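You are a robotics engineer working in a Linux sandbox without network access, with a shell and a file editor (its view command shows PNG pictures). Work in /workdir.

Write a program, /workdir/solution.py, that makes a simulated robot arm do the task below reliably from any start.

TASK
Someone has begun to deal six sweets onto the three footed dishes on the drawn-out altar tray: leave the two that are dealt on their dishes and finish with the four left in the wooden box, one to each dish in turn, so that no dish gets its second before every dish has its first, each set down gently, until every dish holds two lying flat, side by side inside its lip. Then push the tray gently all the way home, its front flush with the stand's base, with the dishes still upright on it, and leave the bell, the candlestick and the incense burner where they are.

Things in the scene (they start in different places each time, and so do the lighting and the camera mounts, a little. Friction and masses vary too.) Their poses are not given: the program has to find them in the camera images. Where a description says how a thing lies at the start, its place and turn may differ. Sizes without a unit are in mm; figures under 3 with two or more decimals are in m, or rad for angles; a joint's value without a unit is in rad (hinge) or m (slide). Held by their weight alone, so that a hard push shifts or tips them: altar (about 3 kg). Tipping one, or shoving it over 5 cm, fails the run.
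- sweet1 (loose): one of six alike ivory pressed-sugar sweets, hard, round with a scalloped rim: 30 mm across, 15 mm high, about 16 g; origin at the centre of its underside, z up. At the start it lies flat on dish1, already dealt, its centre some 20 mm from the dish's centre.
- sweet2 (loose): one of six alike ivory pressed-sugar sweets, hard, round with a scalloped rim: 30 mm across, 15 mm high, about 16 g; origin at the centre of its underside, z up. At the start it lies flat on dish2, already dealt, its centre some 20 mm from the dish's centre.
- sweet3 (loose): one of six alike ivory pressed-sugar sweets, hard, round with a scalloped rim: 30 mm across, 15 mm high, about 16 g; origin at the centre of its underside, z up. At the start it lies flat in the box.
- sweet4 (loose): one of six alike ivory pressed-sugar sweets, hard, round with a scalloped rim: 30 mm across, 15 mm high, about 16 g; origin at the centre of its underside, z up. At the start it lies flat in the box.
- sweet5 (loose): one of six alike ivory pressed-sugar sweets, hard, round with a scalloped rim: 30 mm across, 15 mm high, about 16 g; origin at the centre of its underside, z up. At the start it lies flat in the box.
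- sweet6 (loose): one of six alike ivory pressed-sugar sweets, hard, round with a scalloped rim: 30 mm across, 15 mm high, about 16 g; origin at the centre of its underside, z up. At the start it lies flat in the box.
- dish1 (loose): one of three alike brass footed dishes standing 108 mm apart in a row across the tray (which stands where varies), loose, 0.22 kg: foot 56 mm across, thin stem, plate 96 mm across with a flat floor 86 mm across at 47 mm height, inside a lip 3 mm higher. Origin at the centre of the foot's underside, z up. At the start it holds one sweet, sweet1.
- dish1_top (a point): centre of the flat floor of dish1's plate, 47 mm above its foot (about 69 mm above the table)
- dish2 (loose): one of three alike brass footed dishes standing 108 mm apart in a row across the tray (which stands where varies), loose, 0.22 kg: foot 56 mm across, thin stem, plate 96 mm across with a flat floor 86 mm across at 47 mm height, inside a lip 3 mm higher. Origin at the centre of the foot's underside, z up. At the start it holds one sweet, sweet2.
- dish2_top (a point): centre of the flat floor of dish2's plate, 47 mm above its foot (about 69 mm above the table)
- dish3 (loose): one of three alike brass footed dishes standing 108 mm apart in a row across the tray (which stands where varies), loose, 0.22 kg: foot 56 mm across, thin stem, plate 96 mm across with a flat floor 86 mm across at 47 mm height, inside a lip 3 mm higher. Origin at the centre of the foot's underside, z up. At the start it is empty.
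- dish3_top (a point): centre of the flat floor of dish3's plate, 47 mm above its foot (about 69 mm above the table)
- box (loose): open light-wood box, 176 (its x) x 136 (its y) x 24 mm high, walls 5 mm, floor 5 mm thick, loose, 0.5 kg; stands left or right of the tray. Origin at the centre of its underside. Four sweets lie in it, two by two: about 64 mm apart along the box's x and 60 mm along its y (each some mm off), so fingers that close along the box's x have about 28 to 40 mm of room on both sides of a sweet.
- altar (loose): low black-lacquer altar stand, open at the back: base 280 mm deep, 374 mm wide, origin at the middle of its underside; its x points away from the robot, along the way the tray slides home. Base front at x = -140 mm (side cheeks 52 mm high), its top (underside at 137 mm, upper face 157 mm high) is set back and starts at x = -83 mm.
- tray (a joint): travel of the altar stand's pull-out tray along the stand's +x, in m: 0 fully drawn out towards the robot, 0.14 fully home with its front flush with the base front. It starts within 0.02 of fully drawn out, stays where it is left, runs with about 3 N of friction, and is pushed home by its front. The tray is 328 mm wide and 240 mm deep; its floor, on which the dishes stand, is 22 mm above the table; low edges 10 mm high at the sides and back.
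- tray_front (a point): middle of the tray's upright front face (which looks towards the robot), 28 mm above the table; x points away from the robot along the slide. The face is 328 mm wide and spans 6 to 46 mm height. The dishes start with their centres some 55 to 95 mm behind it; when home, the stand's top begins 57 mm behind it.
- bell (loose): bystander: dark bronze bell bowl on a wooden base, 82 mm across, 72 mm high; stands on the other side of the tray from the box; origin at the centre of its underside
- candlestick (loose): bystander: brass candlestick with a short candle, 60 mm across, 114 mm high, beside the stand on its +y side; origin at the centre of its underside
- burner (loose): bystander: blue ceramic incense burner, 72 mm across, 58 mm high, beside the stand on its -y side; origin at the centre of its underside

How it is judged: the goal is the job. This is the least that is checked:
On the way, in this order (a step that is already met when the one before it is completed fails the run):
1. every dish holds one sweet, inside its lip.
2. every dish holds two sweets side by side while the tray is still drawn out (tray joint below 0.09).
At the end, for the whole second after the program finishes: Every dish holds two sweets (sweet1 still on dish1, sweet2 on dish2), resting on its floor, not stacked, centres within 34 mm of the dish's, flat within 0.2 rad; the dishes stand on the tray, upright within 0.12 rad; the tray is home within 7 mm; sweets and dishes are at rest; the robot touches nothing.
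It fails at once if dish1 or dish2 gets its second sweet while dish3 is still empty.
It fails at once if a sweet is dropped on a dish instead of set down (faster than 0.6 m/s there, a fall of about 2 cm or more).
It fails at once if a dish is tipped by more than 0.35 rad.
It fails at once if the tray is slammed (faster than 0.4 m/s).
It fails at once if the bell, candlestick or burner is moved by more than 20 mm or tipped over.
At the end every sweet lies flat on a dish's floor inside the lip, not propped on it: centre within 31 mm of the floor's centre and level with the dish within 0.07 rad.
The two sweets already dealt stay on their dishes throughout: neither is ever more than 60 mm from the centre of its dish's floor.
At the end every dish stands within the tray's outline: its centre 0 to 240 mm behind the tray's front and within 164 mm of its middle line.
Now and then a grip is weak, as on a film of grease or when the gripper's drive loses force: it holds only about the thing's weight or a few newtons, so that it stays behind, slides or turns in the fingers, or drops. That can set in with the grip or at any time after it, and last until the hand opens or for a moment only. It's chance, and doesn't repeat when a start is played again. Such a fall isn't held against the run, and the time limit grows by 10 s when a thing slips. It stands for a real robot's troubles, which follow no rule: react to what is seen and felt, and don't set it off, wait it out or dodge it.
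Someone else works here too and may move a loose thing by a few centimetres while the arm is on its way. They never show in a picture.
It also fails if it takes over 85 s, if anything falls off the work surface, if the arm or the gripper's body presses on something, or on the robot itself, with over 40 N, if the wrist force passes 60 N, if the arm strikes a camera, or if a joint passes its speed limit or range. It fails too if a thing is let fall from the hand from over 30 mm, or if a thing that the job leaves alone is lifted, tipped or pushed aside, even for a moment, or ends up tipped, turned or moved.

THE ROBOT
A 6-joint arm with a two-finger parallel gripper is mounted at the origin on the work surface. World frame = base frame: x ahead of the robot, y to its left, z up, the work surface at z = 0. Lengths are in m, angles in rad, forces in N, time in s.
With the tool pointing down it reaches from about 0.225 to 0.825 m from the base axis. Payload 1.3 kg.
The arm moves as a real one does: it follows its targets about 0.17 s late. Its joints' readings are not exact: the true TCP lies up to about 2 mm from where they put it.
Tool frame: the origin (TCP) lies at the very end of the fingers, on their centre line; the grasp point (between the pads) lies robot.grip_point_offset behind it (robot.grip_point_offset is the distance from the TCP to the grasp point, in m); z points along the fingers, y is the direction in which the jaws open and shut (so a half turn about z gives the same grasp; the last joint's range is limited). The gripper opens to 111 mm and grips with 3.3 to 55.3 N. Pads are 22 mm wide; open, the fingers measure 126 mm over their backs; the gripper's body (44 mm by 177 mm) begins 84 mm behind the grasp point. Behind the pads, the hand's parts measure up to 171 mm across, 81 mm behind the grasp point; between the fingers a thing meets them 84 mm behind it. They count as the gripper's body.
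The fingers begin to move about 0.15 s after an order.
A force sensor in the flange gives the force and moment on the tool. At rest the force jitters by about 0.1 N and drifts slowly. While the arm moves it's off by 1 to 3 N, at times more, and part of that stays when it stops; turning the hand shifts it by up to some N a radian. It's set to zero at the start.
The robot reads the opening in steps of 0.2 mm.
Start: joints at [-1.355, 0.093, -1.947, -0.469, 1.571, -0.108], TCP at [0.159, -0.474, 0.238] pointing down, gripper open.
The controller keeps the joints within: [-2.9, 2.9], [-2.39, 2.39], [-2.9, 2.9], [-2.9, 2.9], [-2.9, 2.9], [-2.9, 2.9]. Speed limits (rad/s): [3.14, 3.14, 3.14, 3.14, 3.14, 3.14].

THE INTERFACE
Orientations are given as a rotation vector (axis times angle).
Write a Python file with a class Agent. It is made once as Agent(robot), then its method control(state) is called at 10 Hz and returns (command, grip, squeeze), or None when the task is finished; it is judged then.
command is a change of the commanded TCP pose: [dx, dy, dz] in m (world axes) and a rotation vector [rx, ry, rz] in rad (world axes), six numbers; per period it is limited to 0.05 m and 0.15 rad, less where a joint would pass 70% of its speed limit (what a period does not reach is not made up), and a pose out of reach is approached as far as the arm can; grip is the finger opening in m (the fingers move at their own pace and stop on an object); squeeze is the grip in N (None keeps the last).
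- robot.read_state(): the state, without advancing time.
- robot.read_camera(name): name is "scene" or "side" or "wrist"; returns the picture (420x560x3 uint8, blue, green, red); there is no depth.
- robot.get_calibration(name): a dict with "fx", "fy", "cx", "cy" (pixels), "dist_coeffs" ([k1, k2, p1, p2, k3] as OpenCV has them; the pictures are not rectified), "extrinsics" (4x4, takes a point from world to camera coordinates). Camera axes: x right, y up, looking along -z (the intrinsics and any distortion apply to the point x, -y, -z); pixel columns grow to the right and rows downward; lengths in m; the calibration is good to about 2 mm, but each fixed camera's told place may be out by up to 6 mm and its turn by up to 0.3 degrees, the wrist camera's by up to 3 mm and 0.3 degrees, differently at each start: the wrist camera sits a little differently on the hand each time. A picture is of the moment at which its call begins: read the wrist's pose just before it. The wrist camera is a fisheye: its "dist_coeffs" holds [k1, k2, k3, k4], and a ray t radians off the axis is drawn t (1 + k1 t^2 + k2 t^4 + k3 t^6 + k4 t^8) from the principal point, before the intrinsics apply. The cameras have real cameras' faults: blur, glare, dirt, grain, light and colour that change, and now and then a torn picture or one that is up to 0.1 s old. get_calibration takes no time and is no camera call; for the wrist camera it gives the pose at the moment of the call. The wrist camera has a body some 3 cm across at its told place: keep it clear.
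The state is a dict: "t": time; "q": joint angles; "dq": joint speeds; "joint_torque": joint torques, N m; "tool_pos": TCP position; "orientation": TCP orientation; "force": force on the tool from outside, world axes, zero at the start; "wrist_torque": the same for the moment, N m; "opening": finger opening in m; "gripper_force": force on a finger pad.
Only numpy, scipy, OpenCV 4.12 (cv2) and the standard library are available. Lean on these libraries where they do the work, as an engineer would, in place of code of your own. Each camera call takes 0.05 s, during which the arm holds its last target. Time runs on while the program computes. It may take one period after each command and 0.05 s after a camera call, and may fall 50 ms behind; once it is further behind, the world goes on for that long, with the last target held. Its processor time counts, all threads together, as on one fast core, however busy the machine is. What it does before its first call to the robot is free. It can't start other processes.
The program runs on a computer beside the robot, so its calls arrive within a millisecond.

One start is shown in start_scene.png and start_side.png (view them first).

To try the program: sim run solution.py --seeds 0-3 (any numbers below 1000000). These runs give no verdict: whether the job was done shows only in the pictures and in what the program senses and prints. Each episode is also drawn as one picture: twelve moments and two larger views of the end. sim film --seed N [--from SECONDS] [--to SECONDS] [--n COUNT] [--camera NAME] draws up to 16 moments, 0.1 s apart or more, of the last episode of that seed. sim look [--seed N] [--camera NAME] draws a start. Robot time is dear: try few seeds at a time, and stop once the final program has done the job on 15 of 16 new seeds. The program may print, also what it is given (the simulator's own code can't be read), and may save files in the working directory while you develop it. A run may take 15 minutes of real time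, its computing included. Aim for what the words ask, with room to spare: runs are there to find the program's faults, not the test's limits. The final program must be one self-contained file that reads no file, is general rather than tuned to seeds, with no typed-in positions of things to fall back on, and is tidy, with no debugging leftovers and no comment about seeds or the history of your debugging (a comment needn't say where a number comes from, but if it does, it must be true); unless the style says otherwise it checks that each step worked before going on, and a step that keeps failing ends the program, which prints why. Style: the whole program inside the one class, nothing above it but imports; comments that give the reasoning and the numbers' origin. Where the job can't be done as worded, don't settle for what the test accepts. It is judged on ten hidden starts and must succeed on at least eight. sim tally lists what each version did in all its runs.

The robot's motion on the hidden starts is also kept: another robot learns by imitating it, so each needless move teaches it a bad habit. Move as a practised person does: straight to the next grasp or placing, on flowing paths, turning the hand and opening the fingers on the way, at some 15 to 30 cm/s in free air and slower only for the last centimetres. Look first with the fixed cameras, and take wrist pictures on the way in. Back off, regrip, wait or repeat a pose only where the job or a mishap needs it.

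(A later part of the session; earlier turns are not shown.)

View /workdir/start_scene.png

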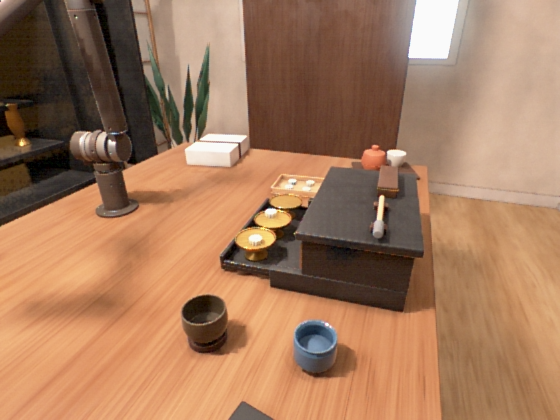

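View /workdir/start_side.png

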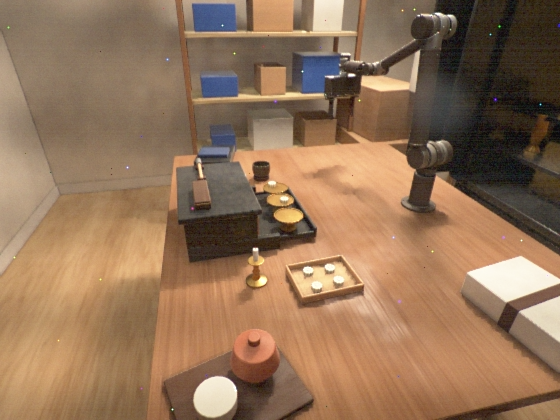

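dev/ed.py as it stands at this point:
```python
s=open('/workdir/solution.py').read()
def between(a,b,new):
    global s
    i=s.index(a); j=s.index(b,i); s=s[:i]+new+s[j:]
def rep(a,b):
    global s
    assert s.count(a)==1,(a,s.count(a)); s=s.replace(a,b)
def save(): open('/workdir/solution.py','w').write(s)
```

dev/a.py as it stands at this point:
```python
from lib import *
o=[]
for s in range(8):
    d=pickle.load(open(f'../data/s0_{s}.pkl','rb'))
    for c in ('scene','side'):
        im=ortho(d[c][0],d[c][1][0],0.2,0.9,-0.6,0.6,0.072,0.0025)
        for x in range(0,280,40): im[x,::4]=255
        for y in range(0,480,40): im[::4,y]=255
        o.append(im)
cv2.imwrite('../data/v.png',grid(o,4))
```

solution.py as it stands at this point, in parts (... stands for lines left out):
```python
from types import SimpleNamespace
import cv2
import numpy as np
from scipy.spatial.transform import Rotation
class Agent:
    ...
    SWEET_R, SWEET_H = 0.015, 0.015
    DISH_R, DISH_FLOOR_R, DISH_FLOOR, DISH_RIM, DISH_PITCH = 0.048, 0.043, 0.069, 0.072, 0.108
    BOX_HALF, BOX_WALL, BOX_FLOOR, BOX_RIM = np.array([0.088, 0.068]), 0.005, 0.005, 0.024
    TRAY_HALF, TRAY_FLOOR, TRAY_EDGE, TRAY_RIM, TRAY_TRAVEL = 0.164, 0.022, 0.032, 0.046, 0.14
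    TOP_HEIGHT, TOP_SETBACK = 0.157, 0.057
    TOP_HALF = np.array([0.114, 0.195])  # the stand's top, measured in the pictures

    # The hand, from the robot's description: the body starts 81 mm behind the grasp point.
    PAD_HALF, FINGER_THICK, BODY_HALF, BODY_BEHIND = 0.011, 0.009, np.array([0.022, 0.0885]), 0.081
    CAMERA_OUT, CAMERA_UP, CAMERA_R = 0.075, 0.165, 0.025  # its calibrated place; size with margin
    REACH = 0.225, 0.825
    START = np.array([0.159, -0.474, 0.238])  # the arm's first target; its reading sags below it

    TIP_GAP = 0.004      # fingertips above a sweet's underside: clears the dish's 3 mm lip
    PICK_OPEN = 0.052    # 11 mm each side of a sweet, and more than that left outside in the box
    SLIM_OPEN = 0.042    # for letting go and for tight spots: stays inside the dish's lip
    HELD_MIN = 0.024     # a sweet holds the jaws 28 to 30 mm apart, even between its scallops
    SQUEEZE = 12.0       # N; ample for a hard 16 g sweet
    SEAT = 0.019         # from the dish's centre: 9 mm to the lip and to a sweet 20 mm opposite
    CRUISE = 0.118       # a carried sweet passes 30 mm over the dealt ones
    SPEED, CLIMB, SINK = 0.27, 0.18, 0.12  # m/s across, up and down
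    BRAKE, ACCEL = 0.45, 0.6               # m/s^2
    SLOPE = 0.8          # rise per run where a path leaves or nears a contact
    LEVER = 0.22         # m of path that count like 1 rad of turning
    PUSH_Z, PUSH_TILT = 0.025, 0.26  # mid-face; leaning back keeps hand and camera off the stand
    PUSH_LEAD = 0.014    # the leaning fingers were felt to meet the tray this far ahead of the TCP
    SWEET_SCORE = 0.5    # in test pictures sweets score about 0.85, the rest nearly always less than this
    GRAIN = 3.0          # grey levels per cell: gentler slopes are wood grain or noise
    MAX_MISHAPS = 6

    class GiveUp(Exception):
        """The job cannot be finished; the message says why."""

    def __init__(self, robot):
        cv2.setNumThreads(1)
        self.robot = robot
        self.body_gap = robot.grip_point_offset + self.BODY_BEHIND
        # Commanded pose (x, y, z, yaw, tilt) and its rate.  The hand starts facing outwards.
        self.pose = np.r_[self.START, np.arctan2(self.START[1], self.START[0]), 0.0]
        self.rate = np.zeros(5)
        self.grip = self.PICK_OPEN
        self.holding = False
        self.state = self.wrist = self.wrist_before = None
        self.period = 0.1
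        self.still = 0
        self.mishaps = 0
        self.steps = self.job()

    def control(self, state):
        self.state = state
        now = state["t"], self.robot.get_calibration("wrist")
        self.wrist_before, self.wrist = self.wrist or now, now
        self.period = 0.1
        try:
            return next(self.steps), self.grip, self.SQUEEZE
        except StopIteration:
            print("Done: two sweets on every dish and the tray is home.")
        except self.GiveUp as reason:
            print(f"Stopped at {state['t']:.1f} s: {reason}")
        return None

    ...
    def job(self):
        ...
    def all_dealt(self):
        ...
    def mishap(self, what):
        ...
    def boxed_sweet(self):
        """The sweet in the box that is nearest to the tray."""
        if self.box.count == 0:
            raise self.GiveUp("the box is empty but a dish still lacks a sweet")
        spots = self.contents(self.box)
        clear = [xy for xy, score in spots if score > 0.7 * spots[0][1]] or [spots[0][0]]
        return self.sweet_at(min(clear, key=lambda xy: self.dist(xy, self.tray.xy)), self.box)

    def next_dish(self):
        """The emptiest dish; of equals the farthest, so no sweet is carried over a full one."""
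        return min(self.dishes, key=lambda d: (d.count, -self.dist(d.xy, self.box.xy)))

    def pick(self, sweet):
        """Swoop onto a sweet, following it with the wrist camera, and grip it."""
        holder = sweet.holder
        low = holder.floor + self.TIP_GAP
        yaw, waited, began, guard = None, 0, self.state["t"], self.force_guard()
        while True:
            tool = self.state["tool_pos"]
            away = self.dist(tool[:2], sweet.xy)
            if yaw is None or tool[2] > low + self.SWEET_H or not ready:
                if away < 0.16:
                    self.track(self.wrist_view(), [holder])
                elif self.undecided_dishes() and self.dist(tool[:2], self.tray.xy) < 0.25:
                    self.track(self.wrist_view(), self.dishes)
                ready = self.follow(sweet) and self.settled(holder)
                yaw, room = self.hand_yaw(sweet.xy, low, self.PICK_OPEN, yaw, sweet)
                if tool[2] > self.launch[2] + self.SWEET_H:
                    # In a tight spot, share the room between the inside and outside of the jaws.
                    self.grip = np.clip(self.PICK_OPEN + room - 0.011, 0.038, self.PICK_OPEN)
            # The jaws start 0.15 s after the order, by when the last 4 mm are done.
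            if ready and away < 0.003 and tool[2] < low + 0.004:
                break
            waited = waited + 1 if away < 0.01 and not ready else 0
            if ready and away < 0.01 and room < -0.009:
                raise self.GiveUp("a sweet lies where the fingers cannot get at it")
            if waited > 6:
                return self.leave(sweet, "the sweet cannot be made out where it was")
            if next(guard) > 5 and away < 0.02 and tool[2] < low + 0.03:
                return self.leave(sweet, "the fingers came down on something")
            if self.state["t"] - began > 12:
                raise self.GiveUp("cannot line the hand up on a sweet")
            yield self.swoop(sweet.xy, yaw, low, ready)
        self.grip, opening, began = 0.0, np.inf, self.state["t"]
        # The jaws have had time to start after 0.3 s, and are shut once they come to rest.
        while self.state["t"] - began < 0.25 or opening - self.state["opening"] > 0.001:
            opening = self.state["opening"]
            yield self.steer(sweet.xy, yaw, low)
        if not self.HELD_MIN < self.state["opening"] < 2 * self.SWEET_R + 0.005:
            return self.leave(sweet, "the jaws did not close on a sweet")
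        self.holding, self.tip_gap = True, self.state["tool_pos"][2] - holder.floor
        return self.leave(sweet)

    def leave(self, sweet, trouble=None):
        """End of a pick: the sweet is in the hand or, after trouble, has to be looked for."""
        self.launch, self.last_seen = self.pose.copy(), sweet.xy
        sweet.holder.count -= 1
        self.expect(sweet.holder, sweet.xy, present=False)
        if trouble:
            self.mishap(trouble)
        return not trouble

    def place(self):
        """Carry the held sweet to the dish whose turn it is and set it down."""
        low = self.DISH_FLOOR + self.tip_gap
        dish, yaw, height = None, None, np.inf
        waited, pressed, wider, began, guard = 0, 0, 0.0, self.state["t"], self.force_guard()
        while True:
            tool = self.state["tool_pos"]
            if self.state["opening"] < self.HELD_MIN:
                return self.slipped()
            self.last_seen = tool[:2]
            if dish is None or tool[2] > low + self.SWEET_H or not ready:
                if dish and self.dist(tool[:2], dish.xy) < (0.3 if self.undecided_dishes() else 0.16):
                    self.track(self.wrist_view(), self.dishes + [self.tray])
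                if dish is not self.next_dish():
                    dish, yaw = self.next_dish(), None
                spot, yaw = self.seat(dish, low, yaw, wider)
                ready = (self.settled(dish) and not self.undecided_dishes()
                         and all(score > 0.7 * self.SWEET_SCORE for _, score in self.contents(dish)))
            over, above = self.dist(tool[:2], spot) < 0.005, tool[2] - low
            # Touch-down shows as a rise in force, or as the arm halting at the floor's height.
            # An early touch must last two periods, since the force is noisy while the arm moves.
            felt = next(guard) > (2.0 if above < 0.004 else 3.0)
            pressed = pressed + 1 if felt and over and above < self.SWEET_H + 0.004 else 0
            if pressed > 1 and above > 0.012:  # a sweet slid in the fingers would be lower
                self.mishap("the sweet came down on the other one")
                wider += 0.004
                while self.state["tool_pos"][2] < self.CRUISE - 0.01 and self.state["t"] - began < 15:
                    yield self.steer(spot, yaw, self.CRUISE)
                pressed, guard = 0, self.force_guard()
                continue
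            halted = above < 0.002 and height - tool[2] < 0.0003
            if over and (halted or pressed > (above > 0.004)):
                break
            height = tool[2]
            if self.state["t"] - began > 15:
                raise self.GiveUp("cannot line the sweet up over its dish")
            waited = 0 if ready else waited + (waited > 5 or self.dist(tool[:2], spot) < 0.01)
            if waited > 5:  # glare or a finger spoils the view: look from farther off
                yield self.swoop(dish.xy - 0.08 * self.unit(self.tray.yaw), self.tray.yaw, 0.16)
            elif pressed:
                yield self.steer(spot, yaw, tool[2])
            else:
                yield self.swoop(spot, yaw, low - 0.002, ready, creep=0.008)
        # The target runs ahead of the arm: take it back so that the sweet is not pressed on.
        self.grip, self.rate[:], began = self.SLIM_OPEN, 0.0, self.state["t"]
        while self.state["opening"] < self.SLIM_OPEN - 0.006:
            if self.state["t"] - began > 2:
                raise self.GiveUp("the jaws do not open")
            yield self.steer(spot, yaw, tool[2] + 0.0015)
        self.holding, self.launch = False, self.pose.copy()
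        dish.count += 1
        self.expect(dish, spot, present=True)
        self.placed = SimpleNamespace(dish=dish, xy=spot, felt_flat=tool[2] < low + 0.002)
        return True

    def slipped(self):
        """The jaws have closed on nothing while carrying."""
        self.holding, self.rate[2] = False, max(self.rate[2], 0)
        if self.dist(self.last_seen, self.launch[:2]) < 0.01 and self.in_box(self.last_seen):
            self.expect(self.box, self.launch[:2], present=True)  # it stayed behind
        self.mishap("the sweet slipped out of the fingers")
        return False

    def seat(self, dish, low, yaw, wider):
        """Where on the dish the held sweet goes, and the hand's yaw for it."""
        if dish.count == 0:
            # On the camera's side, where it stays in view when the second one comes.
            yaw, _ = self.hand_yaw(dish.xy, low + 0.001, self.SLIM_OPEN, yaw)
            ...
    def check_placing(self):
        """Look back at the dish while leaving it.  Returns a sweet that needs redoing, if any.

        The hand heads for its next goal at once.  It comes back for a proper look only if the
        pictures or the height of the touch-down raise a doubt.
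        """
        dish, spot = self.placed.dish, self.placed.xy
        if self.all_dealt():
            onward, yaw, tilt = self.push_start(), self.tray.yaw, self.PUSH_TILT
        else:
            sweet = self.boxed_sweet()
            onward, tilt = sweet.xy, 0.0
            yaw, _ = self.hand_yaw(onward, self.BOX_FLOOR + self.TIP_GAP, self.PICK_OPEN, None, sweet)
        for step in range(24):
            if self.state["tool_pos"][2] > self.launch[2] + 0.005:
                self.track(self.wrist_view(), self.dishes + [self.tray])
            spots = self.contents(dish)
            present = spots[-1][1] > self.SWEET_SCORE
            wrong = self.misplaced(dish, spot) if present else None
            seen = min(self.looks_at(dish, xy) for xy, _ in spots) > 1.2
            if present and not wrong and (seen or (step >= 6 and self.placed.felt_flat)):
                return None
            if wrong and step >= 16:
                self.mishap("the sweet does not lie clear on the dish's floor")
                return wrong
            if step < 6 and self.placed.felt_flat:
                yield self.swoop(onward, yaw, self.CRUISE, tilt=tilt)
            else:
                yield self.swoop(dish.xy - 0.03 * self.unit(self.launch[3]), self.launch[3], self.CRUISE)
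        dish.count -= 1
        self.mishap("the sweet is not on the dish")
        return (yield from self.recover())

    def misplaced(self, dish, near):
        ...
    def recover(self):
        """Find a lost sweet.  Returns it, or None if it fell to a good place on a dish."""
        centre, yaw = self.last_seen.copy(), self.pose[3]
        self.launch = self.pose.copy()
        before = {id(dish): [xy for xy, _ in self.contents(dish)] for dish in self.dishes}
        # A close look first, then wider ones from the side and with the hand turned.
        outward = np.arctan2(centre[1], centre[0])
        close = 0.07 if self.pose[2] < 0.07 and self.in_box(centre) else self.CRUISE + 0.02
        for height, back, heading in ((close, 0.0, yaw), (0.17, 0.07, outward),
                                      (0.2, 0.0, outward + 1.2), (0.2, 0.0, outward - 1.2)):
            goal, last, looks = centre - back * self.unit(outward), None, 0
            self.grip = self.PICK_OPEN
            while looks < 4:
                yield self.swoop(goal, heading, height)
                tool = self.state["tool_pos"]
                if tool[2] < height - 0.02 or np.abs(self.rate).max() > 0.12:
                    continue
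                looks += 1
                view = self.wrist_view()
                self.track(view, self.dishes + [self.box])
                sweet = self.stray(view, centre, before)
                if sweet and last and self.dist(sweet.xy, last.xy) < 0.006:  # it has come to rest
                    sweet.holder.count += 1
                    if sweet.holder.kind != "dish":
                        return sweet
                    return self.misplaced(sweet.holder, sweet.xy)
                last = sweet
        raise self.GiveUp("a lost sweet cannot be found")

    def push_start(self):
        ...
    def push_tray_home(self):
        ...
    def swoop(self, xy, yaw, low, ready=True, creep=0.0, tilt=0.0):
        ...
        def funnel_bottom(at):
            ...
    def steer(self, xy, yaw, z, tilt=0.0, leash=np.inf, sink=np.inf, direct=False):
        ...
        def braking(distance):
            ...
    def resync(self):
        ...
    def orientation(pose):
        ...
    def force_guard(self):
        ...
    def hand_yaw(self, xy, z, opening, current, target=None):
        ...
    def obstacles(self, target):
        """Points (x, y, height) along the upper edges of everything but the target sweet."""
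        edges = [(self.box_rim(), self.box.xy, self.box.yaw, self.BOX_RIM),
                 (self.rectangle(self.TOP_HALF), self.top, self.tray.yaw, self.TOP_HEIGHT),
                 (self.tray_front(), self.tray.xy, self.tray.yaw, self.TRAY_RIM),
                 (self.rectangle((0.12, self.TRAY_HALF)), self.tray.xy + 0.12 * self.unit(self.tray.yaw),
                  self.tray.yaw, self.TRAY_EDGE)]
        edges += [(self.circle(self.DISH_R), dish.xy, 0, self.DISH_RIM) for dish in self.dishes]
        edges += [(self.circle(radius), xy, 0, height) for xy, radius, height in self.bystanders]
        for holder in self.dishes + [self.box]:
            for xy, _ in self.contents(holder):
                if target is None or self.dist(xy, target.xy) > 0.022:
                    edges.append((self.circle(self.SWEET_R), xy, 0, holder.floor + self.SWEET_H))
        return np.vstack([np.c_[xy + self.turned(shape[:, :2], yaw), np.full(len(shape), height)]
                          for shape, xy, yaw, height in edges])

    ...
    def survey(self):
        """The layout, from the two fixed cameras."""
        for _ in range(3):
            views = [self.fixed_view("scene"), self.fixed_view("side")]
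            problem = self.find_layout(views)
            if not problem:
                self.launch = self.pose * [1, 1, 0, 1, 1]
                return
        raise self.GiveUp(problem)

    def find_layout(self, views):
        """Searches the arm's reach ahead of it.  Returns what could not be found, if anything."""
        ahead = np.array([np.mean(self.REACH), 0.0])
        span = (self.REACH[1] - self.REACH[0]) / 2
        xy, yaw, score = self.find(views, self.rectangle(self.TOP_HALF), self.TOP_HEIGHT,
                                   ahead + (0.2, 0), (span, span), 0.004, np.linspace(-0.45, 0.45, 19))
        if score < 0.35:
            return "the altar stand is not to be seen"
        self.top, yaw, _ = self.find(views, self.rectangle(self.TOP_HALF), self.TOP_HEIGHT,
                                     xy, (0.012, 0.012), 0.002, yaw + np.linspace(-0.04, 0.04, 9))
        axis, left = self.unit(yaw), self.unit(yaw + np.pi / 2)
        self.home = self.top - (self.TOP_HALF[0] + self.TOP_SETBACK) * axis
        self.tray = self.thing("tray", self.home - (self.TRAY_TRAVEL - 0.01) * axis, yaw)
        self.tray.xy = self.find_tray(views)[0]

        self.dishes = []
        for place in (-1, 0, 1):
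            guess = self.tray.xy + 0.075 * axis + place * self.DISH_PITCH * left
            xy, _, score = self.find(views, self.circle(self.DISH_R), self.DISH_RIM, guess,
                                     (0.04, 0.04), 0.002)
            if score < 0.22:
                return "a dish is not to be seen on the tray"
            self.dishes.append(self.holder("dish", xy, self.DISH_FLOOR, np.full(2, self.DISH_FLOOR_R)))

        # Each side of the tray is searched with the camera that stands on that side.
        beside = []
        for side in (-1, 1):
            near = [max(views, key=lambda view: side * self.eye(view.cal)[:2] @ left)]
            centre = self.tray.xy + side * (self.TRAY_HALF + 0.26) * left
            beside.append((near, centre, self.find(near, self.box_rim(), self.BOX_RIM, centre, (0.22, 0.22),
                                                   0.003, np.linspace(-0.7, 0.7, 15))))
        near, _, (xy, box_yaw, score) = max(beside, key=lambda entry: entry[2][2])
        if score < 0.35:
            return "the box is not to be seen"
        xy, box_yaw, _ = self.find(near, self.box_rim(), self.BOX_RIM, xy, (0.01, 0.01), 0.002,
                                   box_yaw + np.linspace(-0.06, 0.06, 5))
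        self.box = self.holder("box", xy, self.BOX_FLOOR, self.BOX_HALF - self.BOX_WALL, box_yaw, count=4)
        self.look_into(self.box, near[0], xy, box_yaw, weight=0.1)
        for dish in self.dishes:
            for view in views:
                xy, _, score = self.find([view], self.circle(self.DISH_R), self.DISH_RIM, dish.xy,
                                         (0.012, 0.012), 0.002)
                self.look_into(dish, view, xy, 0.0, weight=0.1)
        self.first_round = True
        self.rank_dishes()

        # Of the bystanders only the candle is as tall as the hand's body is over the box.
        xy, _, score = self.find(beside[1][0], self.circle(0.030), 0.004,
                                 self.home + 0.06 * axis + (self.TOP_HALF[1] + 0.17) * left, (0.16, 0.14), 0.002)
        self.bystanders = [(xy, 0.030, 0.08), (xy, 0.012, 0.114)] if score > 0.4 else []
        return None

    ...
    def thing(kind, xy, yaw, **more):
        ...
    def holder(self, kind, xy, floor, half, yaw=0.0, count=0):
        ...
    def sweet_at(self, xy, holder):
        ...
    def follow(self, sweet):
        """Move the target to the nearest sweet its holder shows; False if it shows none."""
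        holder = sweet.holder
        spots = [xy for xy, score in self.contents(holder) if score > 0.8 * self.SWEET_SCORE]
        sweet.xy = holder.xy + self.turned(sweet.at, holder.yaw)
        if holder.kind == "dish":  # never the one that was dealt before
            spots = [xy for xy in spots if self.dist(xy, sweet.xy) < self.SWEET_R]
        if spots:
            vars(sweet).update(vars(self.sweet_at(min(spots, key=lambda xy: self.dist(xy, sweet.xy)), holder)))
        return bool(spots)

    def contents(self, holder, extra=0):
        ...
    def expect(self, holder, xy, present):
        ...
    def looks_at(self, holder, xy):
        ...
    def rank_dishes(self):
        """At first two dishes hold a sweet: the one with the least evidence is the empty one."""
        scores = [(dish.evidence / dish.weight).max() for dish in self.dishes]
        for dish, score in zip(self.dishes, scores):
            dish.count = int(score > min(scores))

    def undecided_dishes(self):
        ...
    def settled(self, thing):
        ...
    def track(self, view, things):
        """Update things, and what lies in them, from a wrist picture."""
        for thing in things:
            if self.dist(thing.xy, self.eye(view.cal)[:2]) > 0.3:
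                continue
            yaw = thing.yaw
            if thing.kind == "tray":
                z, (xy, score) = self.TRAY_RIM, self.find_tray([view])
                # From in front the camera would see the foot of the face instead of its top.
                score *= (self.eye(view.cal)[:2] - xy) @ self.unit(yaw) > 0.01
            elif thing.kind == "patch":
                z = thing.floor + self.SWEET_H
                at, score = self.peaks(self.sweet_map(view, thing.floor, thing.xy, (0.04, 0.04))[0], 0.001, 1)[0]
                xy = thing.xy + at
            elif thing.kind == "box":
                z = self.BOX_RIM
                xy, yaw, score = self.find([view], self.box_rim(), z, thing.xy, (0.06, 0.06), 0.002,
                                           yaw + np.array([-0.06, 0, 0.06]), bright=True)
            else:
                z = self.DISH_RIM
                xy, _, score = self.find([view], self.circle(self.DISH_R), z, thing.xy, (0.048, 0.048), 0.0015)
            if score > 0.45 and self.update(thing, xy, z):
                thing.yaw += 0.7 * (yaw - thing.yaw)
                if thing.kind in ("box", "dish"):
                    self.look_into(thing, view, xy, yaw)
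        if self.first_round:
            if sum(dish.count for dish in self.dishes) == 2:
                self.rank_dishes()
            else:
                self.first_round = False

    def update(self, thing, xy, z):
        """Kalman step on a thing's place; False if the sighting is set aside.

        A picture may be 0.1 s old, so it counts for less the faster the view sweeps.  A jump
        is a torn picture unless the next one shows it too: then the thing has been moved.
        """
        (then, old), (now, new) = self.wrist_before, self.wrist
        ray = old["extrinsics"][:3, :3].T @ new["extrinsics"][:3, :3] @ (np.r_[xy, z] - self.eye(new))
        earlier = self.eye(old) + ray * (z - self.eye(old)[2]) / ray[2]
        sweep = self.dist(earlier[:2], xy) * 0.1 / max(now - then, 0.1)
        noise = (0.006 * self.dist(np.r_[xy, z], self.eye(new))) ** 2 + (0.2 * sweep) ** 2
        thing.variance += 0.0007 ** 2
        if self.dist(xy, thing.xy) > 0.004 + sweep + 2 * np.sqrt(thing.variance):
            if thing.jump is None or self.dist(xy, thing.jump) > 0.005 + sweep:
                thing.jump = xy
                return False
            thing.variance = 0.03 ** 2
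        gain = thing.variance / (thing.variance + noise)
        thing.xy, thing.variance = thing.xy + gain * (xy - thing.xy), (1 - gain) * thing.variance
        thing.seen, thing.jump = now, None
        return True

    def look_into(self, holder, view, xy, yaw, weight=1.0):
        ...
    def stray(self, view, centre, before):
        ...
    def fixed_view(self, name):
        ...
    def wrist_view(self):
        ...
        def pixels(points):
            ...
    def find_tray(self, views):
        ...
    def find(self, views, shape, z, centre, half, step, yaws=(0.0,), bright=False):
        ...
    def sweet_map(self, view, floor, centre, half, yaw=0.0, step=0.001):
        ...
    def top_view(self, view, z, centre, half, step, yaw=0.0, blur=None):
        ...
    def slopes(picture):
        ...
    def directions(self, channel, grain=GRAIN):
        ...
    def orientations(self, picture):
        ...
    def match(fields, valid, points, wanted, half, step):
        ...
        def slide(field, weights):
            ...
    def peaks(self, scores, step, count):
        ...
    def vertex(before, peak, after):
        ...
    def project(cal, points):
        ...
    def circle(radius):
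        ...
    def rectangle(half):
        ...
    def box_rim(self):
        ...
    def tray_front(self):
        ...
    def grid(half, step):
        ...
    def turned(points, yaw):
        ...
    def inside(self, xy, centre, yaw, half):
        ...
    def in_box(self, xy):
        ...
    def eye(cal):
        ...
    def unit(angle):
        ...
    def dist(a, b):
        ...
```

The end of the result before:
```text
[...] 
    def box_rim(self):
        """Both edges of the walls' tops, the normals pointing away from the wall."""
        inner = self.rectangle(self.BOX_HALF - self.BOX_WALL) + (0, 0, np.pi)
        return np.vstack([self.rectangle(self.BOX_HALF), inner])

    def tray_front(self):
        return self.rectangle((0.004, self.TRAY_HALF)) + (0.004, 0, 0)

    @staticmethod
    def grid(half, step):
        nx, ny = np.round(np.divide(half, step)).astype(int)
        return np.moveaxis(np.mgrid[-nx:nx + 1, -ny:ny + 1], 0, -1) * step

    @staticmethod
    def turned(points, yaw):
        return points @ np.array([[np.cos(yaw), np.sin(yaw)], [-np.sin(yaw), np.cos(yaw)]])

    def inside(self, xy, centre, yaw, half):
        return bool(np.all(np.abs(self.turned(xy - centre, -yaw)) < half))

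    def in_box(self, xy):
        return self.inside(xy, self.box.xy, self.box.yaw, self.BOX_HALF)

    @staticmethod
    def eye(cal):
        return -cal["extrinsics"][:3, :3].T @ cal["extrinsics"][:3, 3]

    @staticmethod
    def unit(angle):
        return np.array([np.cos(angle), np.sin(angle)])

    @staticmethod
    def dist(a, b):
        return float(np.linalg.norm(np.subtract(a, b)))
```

```bash
cd /workdir/dev; python3 - <<'E'
from ed import *
between("    def place(self):","    def slipped(",'''    def place(self):
        """Set the held sweet down on the dish whose turn it is; False if it is lost on the way."""
        wider = 0.0
        while True:
            landing = yield from self.carry(wider)
            if landing is None:
                return self.slipped()
            # Sliding or turning in the fingers cannot bring a sweet this much lower.
            if landing.early < 0.012:
                break
            self.mishap("the sweet came down on the other one")
            wider += 0.004
            while self.state["tool_pos"][2] < self.CRUISE - 0.01:
                yield self.steer(landing.xy, landing.yaw, self.CRUISE)
        # The target runs ahead of the arm: take it back so that the sweet is not pressed on.
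        rest, began = self.state["tool_pos"][2] + 0.0015, self.state["t"]
        self.grip, self.rate[:] = self.SLIM_OPEN, 0.0
        while self.state["opening"] < self.SLIM_OPEN - 0.006:
            if self.state["t"] - began > 2:
                raise self.GiveUp("the jaws do not open")
            yield self.steer(landing.xy, landing.yaw, rest)
        self.holding, self.landing = False, landing
        landing.dish.count += 1
        self.expect(landing.dish, landing.xy, present=True)
        return True

    def carry(self, wider):
        """Bring the held sweet to touch-down.  Returns where and how early, or None if it slips."""
        low = self.DISH_FLOOR + self.tip_gap
        dish, yaw, ready, was_above = None, None, False, np.inf
        waited, pressed, began, guard = 0, 0, self.state["t"], self.force_guard()
        while self.state["opening"] > self.HELD_MIN:
            tool = self.state["tool_pos"]
            self.last_held, above = tool[:2], tool[2] - low
            if above > self.SWEET_H or not ready:
                if dish and self.dist(tool[:2], dish.xy) < (0.3 if self.undecided_dishes() else self.NEAR):
                    self.track(self.wrist_view(), self.dishes + [self.tray])
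                if dish is not self.next_dish():
                    dish, yaw = self.next_dish(), None
                spot, yaw = self.seat(dish, low, yaw, wider)
                ready = (self.settled(dish) and not self.undecided_dishes()
                         and all(score > self.FAINT_SCORE for _, score in self.contents(dish)))
            away = self.dist(tool[:2], spot)
            # Touch-down shows as a rise in force, or as the arm halting at the floor's height.
            # An early touch must last two periods, since the force is noisy while the arm moves.
            early = above > 0.004
            felt = next(guard) > (3.0 if early else 2.0) and away < 0.01 and above < self.SWEET_H + 0.004
            pressed = pressed + 1 if felt else 0
            halted = away < 0.005 and above < 0.002 and was_above - above < 0.0003
            if halted or pressed >= (2 if early else 1):
                return SimpleNamespace(dish=dish, xy=spot, yaw=yaw, early=above)
            if self.state["t"] - began > 15:
                raise self.GiveUp("cannot line the sweet up over its dish")
            was_above, waited = above, 0 if ready else waited + (waited > 5 or away < 0.01)
            if waited > 5:  # glare or a finger spoils the view: look from farther off
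                yield self.swoop(dish.xy - 0.08 * self.unit(self.tray.yaw), self.tray.yaw, 0.16)
            elif pressed:
                yield self.steer(spot, yaw, tool[2])
            else:  # aiming 2 mm low covers the error of the arm's reading
                yield self.swoop(spot, yaw, low - 0.002, ready, creep=0.008)
        return None

''')
rep("""        if self.dist(self.last_seen, self.launch[:2]) < 0.01 and self.in_box(self.last_seen):
            self.expect(self.box, self.launch[:2], present=True)  # it stayed behind""",
"""        if self.dist(self.last_held, self.picked_at) < 0.01 and self.in_box(self.picked_at):
            self.expect(self.box, self.picked_at, present=True)  # it stayed behind""")
rep("        self.launch, self.last_seen = self.pose.copy(), sweet.xy\n","        self.picked_at = self.last_held = sweet.xy\n")
rep("        centre, yaw = self.last_seen.copy(), self.pose[3]\n        self.launch = self.pose.copy()\n","        centre, yaw = self.last_held, self.pose[3]\n")
rep("                self.launch = self.pose * [1, 1, 0, 1, 1]\n","")
rep("        yaw, waited, began, guard = None, 0, self.state[\"t\"], self.force_guard()\n","        yaw, ready, waited, began, guard = None, False, 0, self.state[\"t\"], self.force_guard()\n")
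rep("if yaw is None or tool[2] > low + self.SWEET_H or not ready:","if tool[2] > low + self.SWEET_H or not ready:")
rep("if away < 0.16:","if away < self.NEAR:")
rep("""                if tool[2] > self.launch[2] + self.SWEET_H:
                    # In a tight spot, share the room between the inside and outside of the jaws.
""","""                if away < self.NEAR or tool[2] > self.CRUISE - 0.02:  # not while still in a dish
                    # In a tight spot, share the room between the inside and outside of the jaws.
""".replace("away < self.NEAR or tool[2] > self.CRUISE - 0.02:  # not while still in a dish","tool[2] > self.DISH_RIM + self.SWEET_H or away < 0.05:  # not while leaving a dish"))
between("        dish, spot = self.placed.dish","        if self.all_dealt():","""        dish, spot = self.landing.dish, self.landing.xy
        felt_flat = self.landing.early < 0.002  # on the 3 mm lip it would have touched sooner
        released = self.state["tool_pos"][2]
""")
rep("self.launch[2] + 0.005:","released + 0.005:")
rep("step >= 6 and self.placed.felt_flat","step >= 6 and felt_flat")
rep("step < 6 and self.placed.felt_flat","step < 6 and felt_flat")
rep("""self.swoop(dish.xy - 0.03 * self.unit(self.launch[3]), self.launch[3], self.CRUISE)""","""self.swoop(dish.xy - 0.03 * self.unit(self.landing.yaw), self.landing.yaw, self.CRUISE)""")
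between("        spots = self.contents(self.box)\n        clear","    def next_dish(",'''        # If glare hides them all from afar, make for the box: the wrist camera will find them.
        spots = [xy for xy, score in self.contents(self.box) if score > self.SWEET_SCORE]
        xy = min(spots, key=lambda xy: self.dist(xy, self.tray.xy), default=self.box.xy)
        return self.sweet_at(xy, self.box)

''')
rep("""            for xy, _ in self.contents(holder):
                if target is None or self.dist(xy, target.xy) > 0.022:""","""            for xy, score in self.contents(holder):
                if score > self.FAINT_SCORE and (target is None or self.dist(xy, target.xy) > 0.022):""")
rep("score > 0.8 * self.SWEET_SCORE]","score > self.FAINT_SCORE]")
rep("""            vars(sweet).update(vars(self.sweet_at(min(spots, key=lambda xy: self.dist(xy, sweet.xy)), holder)))
""","""            sweet.xy = min(spots, key=lambda xy: self.dist(xy, sweet.xy))
            sweet.at = self.turned(sweet.xy - holder.xy, -holder.yaw)
""")
between("    SWEET_SCORE =","    GRAIN","""    NEAR = 0.16          # wrist pictures start this far from a goal: some seven before contact
    SWEET_SCORE = 0.5    # in test pictures sweets score about 0.85, other things seldom this much
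    FAINT_SCORE = 0.4    # enough where a sweet is known to be and only its place is wanted
""")
rep("    MAX_MISHAPS = 6\n","    MAX_MISHAPS, TIME_LIMIT = 6, 85.0\n")
rep("""        try:
            return next""","""        try:
            if state["t"] > self.TIME_LIMIT:
                raise self.GiveUp("out of time")
            return next""")
between("        self.holding = False\n        self.state =","        self.steps = ",'''        self.period = 0.1  # length of the current period; a picture makes it longer
        self.still = 0     # periods since the commanded pose last moved
        self.state = self.view = self.wrist = self.wrist_before = None
        # The scene, filled in by survey().
        self.top = self.home = self.tray = self.box = None
        self.dishes, self.bystanders = [], []
        # Progress, and the sweet in hand.
        self.first_round, self.holding, self.mishaps = True, False, 0
        self.tip_gap = self.picked_at = self.last_held = self.landing = None
''')
rep("        self.first_round = True\n","")
between("        if self.first_round:\n            if sum(","    def update(",'''        self.first_round = self.first_round and sum(dish.count for dish in self.dishes) == 2
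        if self.first_round:
            self.rank_dishes()

''')
rep("""        scores = [(dish.evidence / dish.weight).max() for dish in self.dishes]
        for dish, score in zip(self.dishes, scores):
            dish.count = int(score > min(scores))
""","""        empty = min(self.dishes, key=lambda dish: (dish.evidence / dish.weight).max())
        for dish in self.dishes:
            dish.count = int(dish is not empty)
""")
rep("# The jaws have had time to start after 0.3 s, and are shut once they come to rest.","# The jaws are under way by the third period, and are shut once they come to rest.")
rep("""        if score < 0.35:
            return "the box""","""        if score < 0.3:
            return "the box""")
rep("fingertips above a sweet's underside: clears the dish's 3 mm lip","fingertips above a sweet's underside: just over the dish's 3 mm lip")
rep("11 mm each side of a sweet, and more than that left outside in the box","11 mm each side of a sweet, and about as much outside the fingers")
rep("for letting go and for tight spots: stays inside the dish's lip","for letting go: 6 mm each side, the fingers still inside the dish's lip")
rep("a sweet holds the jaws 28 to 30 mm apart, even between its scallops","a gripped sweet holds the jaws about 29 mm apart")
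save()
E
grep -n "launch\|last_seen\|placed" ../solution.py; sed -n '255,560p' ../solution.py
```

```text
278:            wrong = self.misplaced(dish, spot) if present else None
293:    def misplaced(self, dish, near):
325:                    return self.misplaced(sweet.holder, sweet.xy)
        spot = dish.xy - first / offset * min(seat + wider, self.DISH_FLOOR_R - self.SWEET_R - 0.002)
        return spot, self.hand_yaw(spot, low + 0.001, self.SLIM_OPEN, yaw)[0]

    def check_placing(self):
        """Look back at the dish while leaving it.  Returns a sweet that needs redoing, if any.

        The hand heads for its next goal at once.  It comes back for a proper look only if the
        pictures or the height of the touch-down raise a doubt.
        """
        dish, spot = self.landing.dish, self.landing.xy
        felt_flat = self.landing.early < 0.002  # on the 3 mm lip it would have touched sooner
        released = self.state["tool_pos"][2]
        if self.all_dealt():
            onward, yaw, tilt = self.push_start(), self.tray.yaw, self.PUSH_TILT
        else:
            sweet = self.boxed_sweet()
            onward, tilt = sweet.xy, 0.0
            yaw, _ = self.hand_yaw(onward, self.BOX_FLOOR + self.TIP_GAP, self.PICK_OPEN, None, sweet)
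        for step in range(24):
            if self.state["tool_pos"][2] > released + 0.005:
                self.track(self.wrist_view(), self.dishes + [self.tray])
            spots = self.contents(dish)
            present = spots[-1][1] > self.SWEET_SCORE
            wrong = self.misplaced(dish, spot) if present else None
            seen = min(self.looks_at(dish, xy) for xy, _ in spots) > 1.2
            if present and not wrong and (seen or (step >= 6 and felt_flat)):
                return None
            if wrong and step >= 16:
                self.mishap("the sweet does not lie clear on the dish's floor")
                return wrong
            if step < 6 and felt_flat:
                yield self.swoop(onward, yaw, self.CRUISE, tilt=tilt)
            else:
                yield self.swoop(dish.xy - 0.03 * self.unit(self.landing.yaw), self.landing.yaw, self.CRUISE)
        dish.count -= 1
        self.mishap("the sweet is not on the dish")
        return (yield from self.recover())

    def misplaced(self, dish, near):
        """The dish's sweet nearest to `near` if it is one too many, or on the lip or another."""
        spots = sorted((xy for xy, _ in self.contents(dish)), key=lambda xy: self.dist(xy, near))
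        on_lip = self.dist(spots[0], dish.xy) > self.DISH_FLOOR_R - self.SWEET_R - 0.001
        stacked = len(spots) > 1 and self.dist(*spots[:2]) < 2 * self.SWEET_R
        early = dish.count > min(2, min(d.count for d in self.dishes) + 1)
        return self.sweet_at(spots[0], dish) if on_lip or stacked or early else None

    def recover(self):
        """Find a lost sweet.  Returns it, or None if it fell to a good place on a dish."""
        centre, yaw = self.last_held, self.pose[3]
        before = {id(dish): [xy for xy, _ in self.contents(dish)] for dish in self.dishes}
        # A close look first, then wider ones from the side and with the hand turned.
        outward = np.arctan2(centre[1], centre[0])
        close = 0.07 if self.pose[2] < 0.07 and self.in_box(centre) else self.CRUISE + 0.02
        for height, back, heading in ((close, 0.0, yaw), (0.17, 0.07, outward),
                                      (0.2, 0.0, outward + 1.2), (0.2, 0.0, outward - 1.2)):
            goal, last, looks = centre - back * self.unit(outward), None, 0
            self.grip = self.PICK_OPEN
            while looks < 4:
                yield self.swoop(goal, heading, height)
                tool = self.state["tool_pos"]
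                if tool[2] < height - 0.02 or np.abs(self.rate).max() > 0.12:
                    continue
                looks += 1
                view = self.wrist_view()
                self.track(view, self.dishes + [self.box])
                sweet = self.stray(view, centre, before)
                if sweet and last and self.dist(sweet.xy, last.xy) < 0.006:  # it has come to rest
                    sweet.holder.count += 1
                    if sweet.holder.kind != "dish":
                        return sweet
                    return self.misplaced(sweet.holder, sweet.xy)
                last = sweet
        raise self.GiveUp("a lost sweet cannot be found")

    def push_start(self):
        """Fingertips 22 mm short of the middle of the tray's front."""
        return self.tray.xy - (self.PUSH_LEAD + 0.022) * self.unit(self.tray.yaw)

    def push_tray_home(self):
        """Push with the shut fingers until the tray's end stop is felt."""
        yaw, began = self.tray.yaw, self.state["t"]
        axis = self.unit(yaw)
        while self.pose[2] > self.PUSH_Z + 0.008:
            if self.pose[2] > self.CRUISE - 0.015:
                self.grip = 0.0
            if self.state["tool_pos"][2] > self.DISH_RIM and abs(self.pose[3] - yaw) < 0.5:
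                self.track(self.wrist_view(), [self.tray])
            if self.state["t"] - began > 8:
                raise self.GiveUp("cannot get the hand in front of the tray")
            yield self.swoop(self.push_start(), yaw, self.PUSH_Z, tilt=self.PUSH_TILT)
        start = self.push_start()
        touch = (self.tray.xy - start) @ axis - self.PUSH_LEAD
        # The stand was seen by the fixed cameras only (6 mm); the tray starts 120 to 140 mm out.
        home = touch + np.clip((self.home - self.tray.xy) @ axis,
                               self.TRAY_TRAVEL - 0.02, self.TRAY_TRAVEL)
        sliding, began = [], self.state["t"]
        while True:
            target = (self.pose[:2] - start) @ axis
            along = (self.state["tool_pos"][:2] - start) @ axis
            force = -self.state["force"][:2] @ axis
            if along < home - 0.02 or not sliding:
                sliding.append(force)
            # The stop is a rise of 4 N over the force of sliding: well above the sensor's
            # wander at this speed, and small against the stand's weight of 30 N.
            if force - np.median(sliding[-6:]) > (4 if along > home - 0.015 else 10):
                break
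            if along > home + 0.02 or self.state["t"] - began > 12:
                raise self.GiveUp("the tray's end stop was not felt where it should be")
            # Meet the tray at 4 cm/s, run it at 12 cm/s and ease it in at 1.2 cm/s.
            speed = min(0.04 + 2.5 * max(target - touch, 0), 0.12,
                        0.012 + 2.5 * max(home - 0.005 - target, 0))
            yield self.steer(start + (target + speed * 0.1) * axis, yaw, self.PUSH_Z,
                             self.PUSH_TILT, direct=True)
        clear, began = start + (along - 0.03) * axis, self.state["t"]
        self.rate[:] = 0.0
        while self.dist(self.state["tool_pos"][:2], clear) > 0.005 and self.state["t"] - began < 2:
            yield self.steer(clear, yaw, self.PUSH_Z, self.PUSH_TILT)
        if along < home - 0.015 and along - touch < self.TRAY_TRAVEL - 0.025:
            raise self.GiveUp(f"the tray stuck {1000 * (home - along):.0f} mm short of home")

    # ------------------------------------------------------------------ moving

    def swoop(self, xy, yaw, low, ready=True, creep=0.0, tilt=0.0):
        """One period of an arch: up from the last contact, across, and down to `low` at xy.

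        The hand keeps above a funnel at either end that clears everything near it.  It leaves
        the funnel's bottom only when over the goal and `ready`, and rises again if the goal
        moves away.  The last `creep` metres down are slow.
        """
        here, z, tool = self.pose[:2], self.pose[2], self.state["tool_pos"]
        points = self.obstacles(None)
        points = points[points[:, 2] < self.CRUISE - 0.02]  # the taller things stand off the paths
        girth = self.state["opening"] / 2 + self.FINGER_THICK + 0.005

        def funnel_bottom(at):
            room = np.maximum(np.linalg.norm(points[:, :2] - at, axis=1) - girth, 0)
            return np.max(points[:, 2] + 0.013 - self.SLOPE * room, initial=self.SWEET_H + 0.013)

        hover = max(funnel_bottom(xy), low)
        away = self.dist(here, xy) + 0.05 * abs(yaw - self.pose[3])
        # The arm trails its target, and sways a few mm as it descends.
        trailing = self.dist(tool[:2], xy) - 0.6 * max(tool[2] - hover, 0)
        if ready and away < 0.005 and (trailing < 0.007 or tool[2] < low + self.SWEET_H):
            height = low
        else:
            height = min(hover + self.SLOPE * max(away - 0.005, 0), max(self.CRUISE, hover, z - 0.015))
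        leash = np.inf
        if z < min(height - 0.004, self.CRUISE - 0.02):
            gained = z + max(self.rate[2], 0) * self.period - funnel_bottom(here)
            leash = max(gained, 0) / self.SLOPE
        sink = min(self.SINK, 0.03 + 3.0 * max(z - low - creep, 0)) if creep else self.SINK
        return self.steer(xy, yaw, height, tilt, leash, sink)

    def steer(self, xy, yaw, z, tilt=0.0, leash=np.inf, sink=np.inf, direct=False):
        """One period towards a pose, within the speed and acceleration limits."""
        dt = self.period
        self.resync()
        scale = np.array([1, 1, 1, self.LEVER, self.LEVER])
        error = (np.r_[xy, z, yaw, tilt] - self.pose) * scale

        def braking(distance):
            half = self.BRAKE * dt / 2
            return min(np.sqrt(2 * self.BRAKE * distance + half ** 2) - half, distance / dt)

        # Travel and turn share one speed profile, so they end together.
        across = error * [1, 1, 0, 1, 1]
        length = np.linalg.norm(across) + 1e-9
        wanted = across / length * min(braking(length), leash / dt)
        # At most 0.12 rad a period, which keeps the last joint below the controller's limiter.
        wanted /= max(1, np.linalg.norm(wanted[:2]) / self.SPEED,
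                      np.linalg.norm(wanted[3:]) / self.LEVER * dt / 0.12)
        if direct:
            wanted[:2] = error[:2] / dt
        wanted[2] = np.clip(np.sign(error[2]) * braking(abs(error[2])),
                            -min(sink, self.CLIMB), self.CLIMB)
        change = wanted - self.rate * scale
        change[[0, 1, 3, 4]] /= max(1, np.linalg.norm(change[[0, 1, 3, 4]]) / (self.ACCEL * dt))
        change[2] = np.clip(change[2], -self.ACCEL * dt, self.ACCEL * dt)
        self.rate += change / scale
        before = self.orientation(self.pose)
        step = self.rate * dt
        step[3] = np.clip(step[3], -0.13, 0.13)
        self.pose = self.pose + step
        self.still = 0 if np.abs(step).max() > 0.0005 else self.still + 1
        return np.r_[step[:3], (self.orientation(self.pose) * before.inv()).as_rotvec()]

    def resync(self):
        """The controller drops what a period does not reach; an arm at rest shows how much."""
        tool = self.state["tool_pos"]
        if self.still > 10 and self.dist(tool, self.pose[:3]) > 0.0025:
            self.pose[:3], self.still = tool, 0

    @staticmethod
    def orientation(pose):
        """Fingers down, the camera's side facing `yaw`, the fingertips swung forward by `tilt`."""
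        return Rotation.from_euler("ZYX", [pose[3], -pose[4], np.pi])

    def force_guard(self):
        """Yields the rise of the upward force over its recent level, as the sensor's zero wanders."""
        recent = []
        while True:
            recent.append(self.state["force"][2])
            yield recent[-1] - np.median(recent[-7:])

    def hand_yaw(self, xy, z, opening, current, target=None):
        """The yaw with room for fingers and body at (xy, z) that needs the least wrist turn.

        A `current` choice is kept unless another has clearly more room.  Returns (yaw, room).
        """
        outward = np.arctan2(xy[1], xy[0])
        easiest = self.pose[3] + outward - np.arctan2(self.pose[1], self.pose[0])
        # Within 2 rad of outward: well inside the last joint's range, camera away from the arm.
        yaws = np.r_[outward + np.linspace(-2, 2, 81), easiest if current is None else current]
        points = self.obstacles(target)
        points = points[np.linalg.norm(points[:, :2] - xy, axis=1) < 0.12]
        dx, dy = (points[:, :2] - xy).T
        cos, sin = np.cos(yaws)[:, None], np.sin(yaws)[:, None]
        x, y = np.abs(cos * dx + sin * dy), np.abs(cos * dy - sin * dx)
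        finger = np.maximum(x - self.PAD_HALF,
                            np.abs(y - (opening + self.FINGER_THICK) / 2) - self.FINGER_THICK / 2)
        body = np.maximum(x - self.BODY_HALF[0], y - self.BODY_HALF[1])
        camera = np.hypot(cos * dx + sin * dy - self.CAMERA_OUT, y) - self.CAMERA_R
        rise = points[:, 2] - z
        gaps = np.min([np.where(rise > 0, finger, np.inf), np.maximum(body, self.body_gap - rise),
                       np.maximum(camera, self.CAMERA_UP - self.CAMERA_R - rise)], axis=0)
        room = gaps.min(axis=1, initial=0.012)  # more than 12 mm is no better
        # A millimetre of room is worth 0.15 rad of turning.
        best = np.argmax(150 * room[:-1] - np.abs(yaws[:-1] - easiest))
        if current is not None and room[-1] > room[best] - 0.004:
            best = -1
        return yaws[best], room[best]

    def obstacles(self, target):
        """Points (x, y, height) along the upper edges of everything but the target sweet."""
        edges = [(self.box_rim(), self.box.xy, self.box.yaw, self.BOX_RIM),
                 (self.rectangle(self.TOP_HALF), self.top, self.tray.yaw, self.TOP_HEIGHT),
                 (self.tray_front(), self.tray.xy, self.tray.yaw, self.TRAY_RIM),
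                 (self.rectangle((0.12, self.TRAY_HALF)), self.tray.xy + 0.12 * self.unit(self.tray.yaw),
                  self.tray.yaw, self.TRAY_EDGE)]
        edges += [(self.circle(self.DISH_R), dish.xy, 0, self.DISH_RIM) for dish in self.dishes]
        edges += [(self.circle(radius), xy, 0, height) for xy, radius, height in self.bystanders]
        for holder in self.dishes + [self.box]:
            for xy, score in self.contents(holder):
                if score > self.FAINT_SCORE and (target is None or self.dist(xy, target.xy) > 0.022):
                    edges.append((self.circle(self.SWEET_R), xy, 0, holder.floor + self.SWEET_H))
        return np.vstack([np.c_[xy + self.turned(shape[:, :2], yaw), np.full(len(shape), height)]
                          for shape, xy, yaw, height in edges])

    # ------------------------------------------------------------------ what is where

    def survey(self):
        """The layout, from the two fixed cameras."""
        for _ in range(3):
            views = [self.fixed_view("scene"), self.fixed_view("side")]
            problem = self.find_layout(views)
            if not problem:
                return
        raise self.GiveUp(problem)

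    def find_layout(self, views):
        """Searches the arm's reach ahead of it.  Returns what could not be found, if anything."""
        ahead = np.array([np.mean(self.REACH), 0.0])
        span = (self.REACH[1] - self.REACH[0]) / 2
        xy, yaw, score = self.find(views, self.rectangle(self.TOP_HALF), self.TOP_HEIGHT,
                                   ahead + (0.2, 0), (span, span), 0.004, np.linspace(-0.45, 0.45, 19))
        if score < 0.35:
            return "the altar stand is not to be seen"
        self.top, yaw, _ = self.find(views, self.rectangle(self.TOP_HALF), self.TOP_HEIGHT,
                                     xy, (0.012, 0.012), 0.002, yaw + np.linspace(-0.04, 0.04, 9))
        axis, left = self.unit(yaw), self.unit(yaw + np.pi / 2)
        self.home = self.top - (self.TOP_HALF[0] + self.TOP_SETBACK) * axis
        self.tray = self.thing("tray", self.home - (self.TRAY_TRAVEL - 0.01) * axis, yaw)
        self.tray.xy = self.find_tray(views)[0]

        self.dishes = []
        for place in (-1, 0, 1):
            guess = self.tray.xy + 0.075 * axis + place * self.DISH_PITCH * left
            xy, _, score = self.find(views, self.circle(self.DISH_R), self.DISH_RIM, guess,
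                                     (0.04, 0.04), 0.002)
            if score < 0.22:
                return "a dish is not to be seen on the tray"
            self.dishes.append(self.holder("dish", xy, self.DISH_FLOOR, np.full(2, self.DISH_FLOOR_R)))

        # Each side of the tray is searched with the camera that stands on that side.
        beside = []
        for side in (-1, 1):
            near = [max(views, key=lambda view: side * self.eye(view.cal)[:2] @ left)]
            centre = self.tray.xy + side * (self.TRAY_HALF + 0.26) * left
            beside.append((near, centre, self.find(near, self.box_rim(), self.BOX_RIM, centre, (0.22, 0.22),
                                                   0.003, np.linspace(-0.7, 0.7, 15))))
        near, _, (xy, box_yaw, score) = max(beside, key=lambda entry: entry[2][2])
        if score < 0.3:
            return "the box is not to be seen"
        xy, box_yaw, _ = self.find(near, self.box_rim(), self.BOX_RIM, xy, (0.01, 0.01), 0.002,
                                   box_yaw + np.linspace(-0.06, 0.06, 5))
        self.box = self.holder("box", xy, self.BOX_FLOOR, self.BOX_HALF - self.BOX_WALL, box_yaw, count=4)
        self.look_into(self.box, near[0], xy, box_yaw, weight=0.1)
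        for dish in self.dishes:
            for view in views:
                xy, _, score = self.find([view], self.circle(self.DISH_R), self.DISH_RIM, dish.xy,
                                         (0.012, 0.012), 0.002)
                self.look_into(dish, view, xy, 0.0, weight=0.1)
        self.rank_dishes()

        # Of the bystanders only the candle is as tall as the hand's body is over the box.
        xy, _, score = self.find(beside[1][0], self.circle(0.030), 0.004,
```

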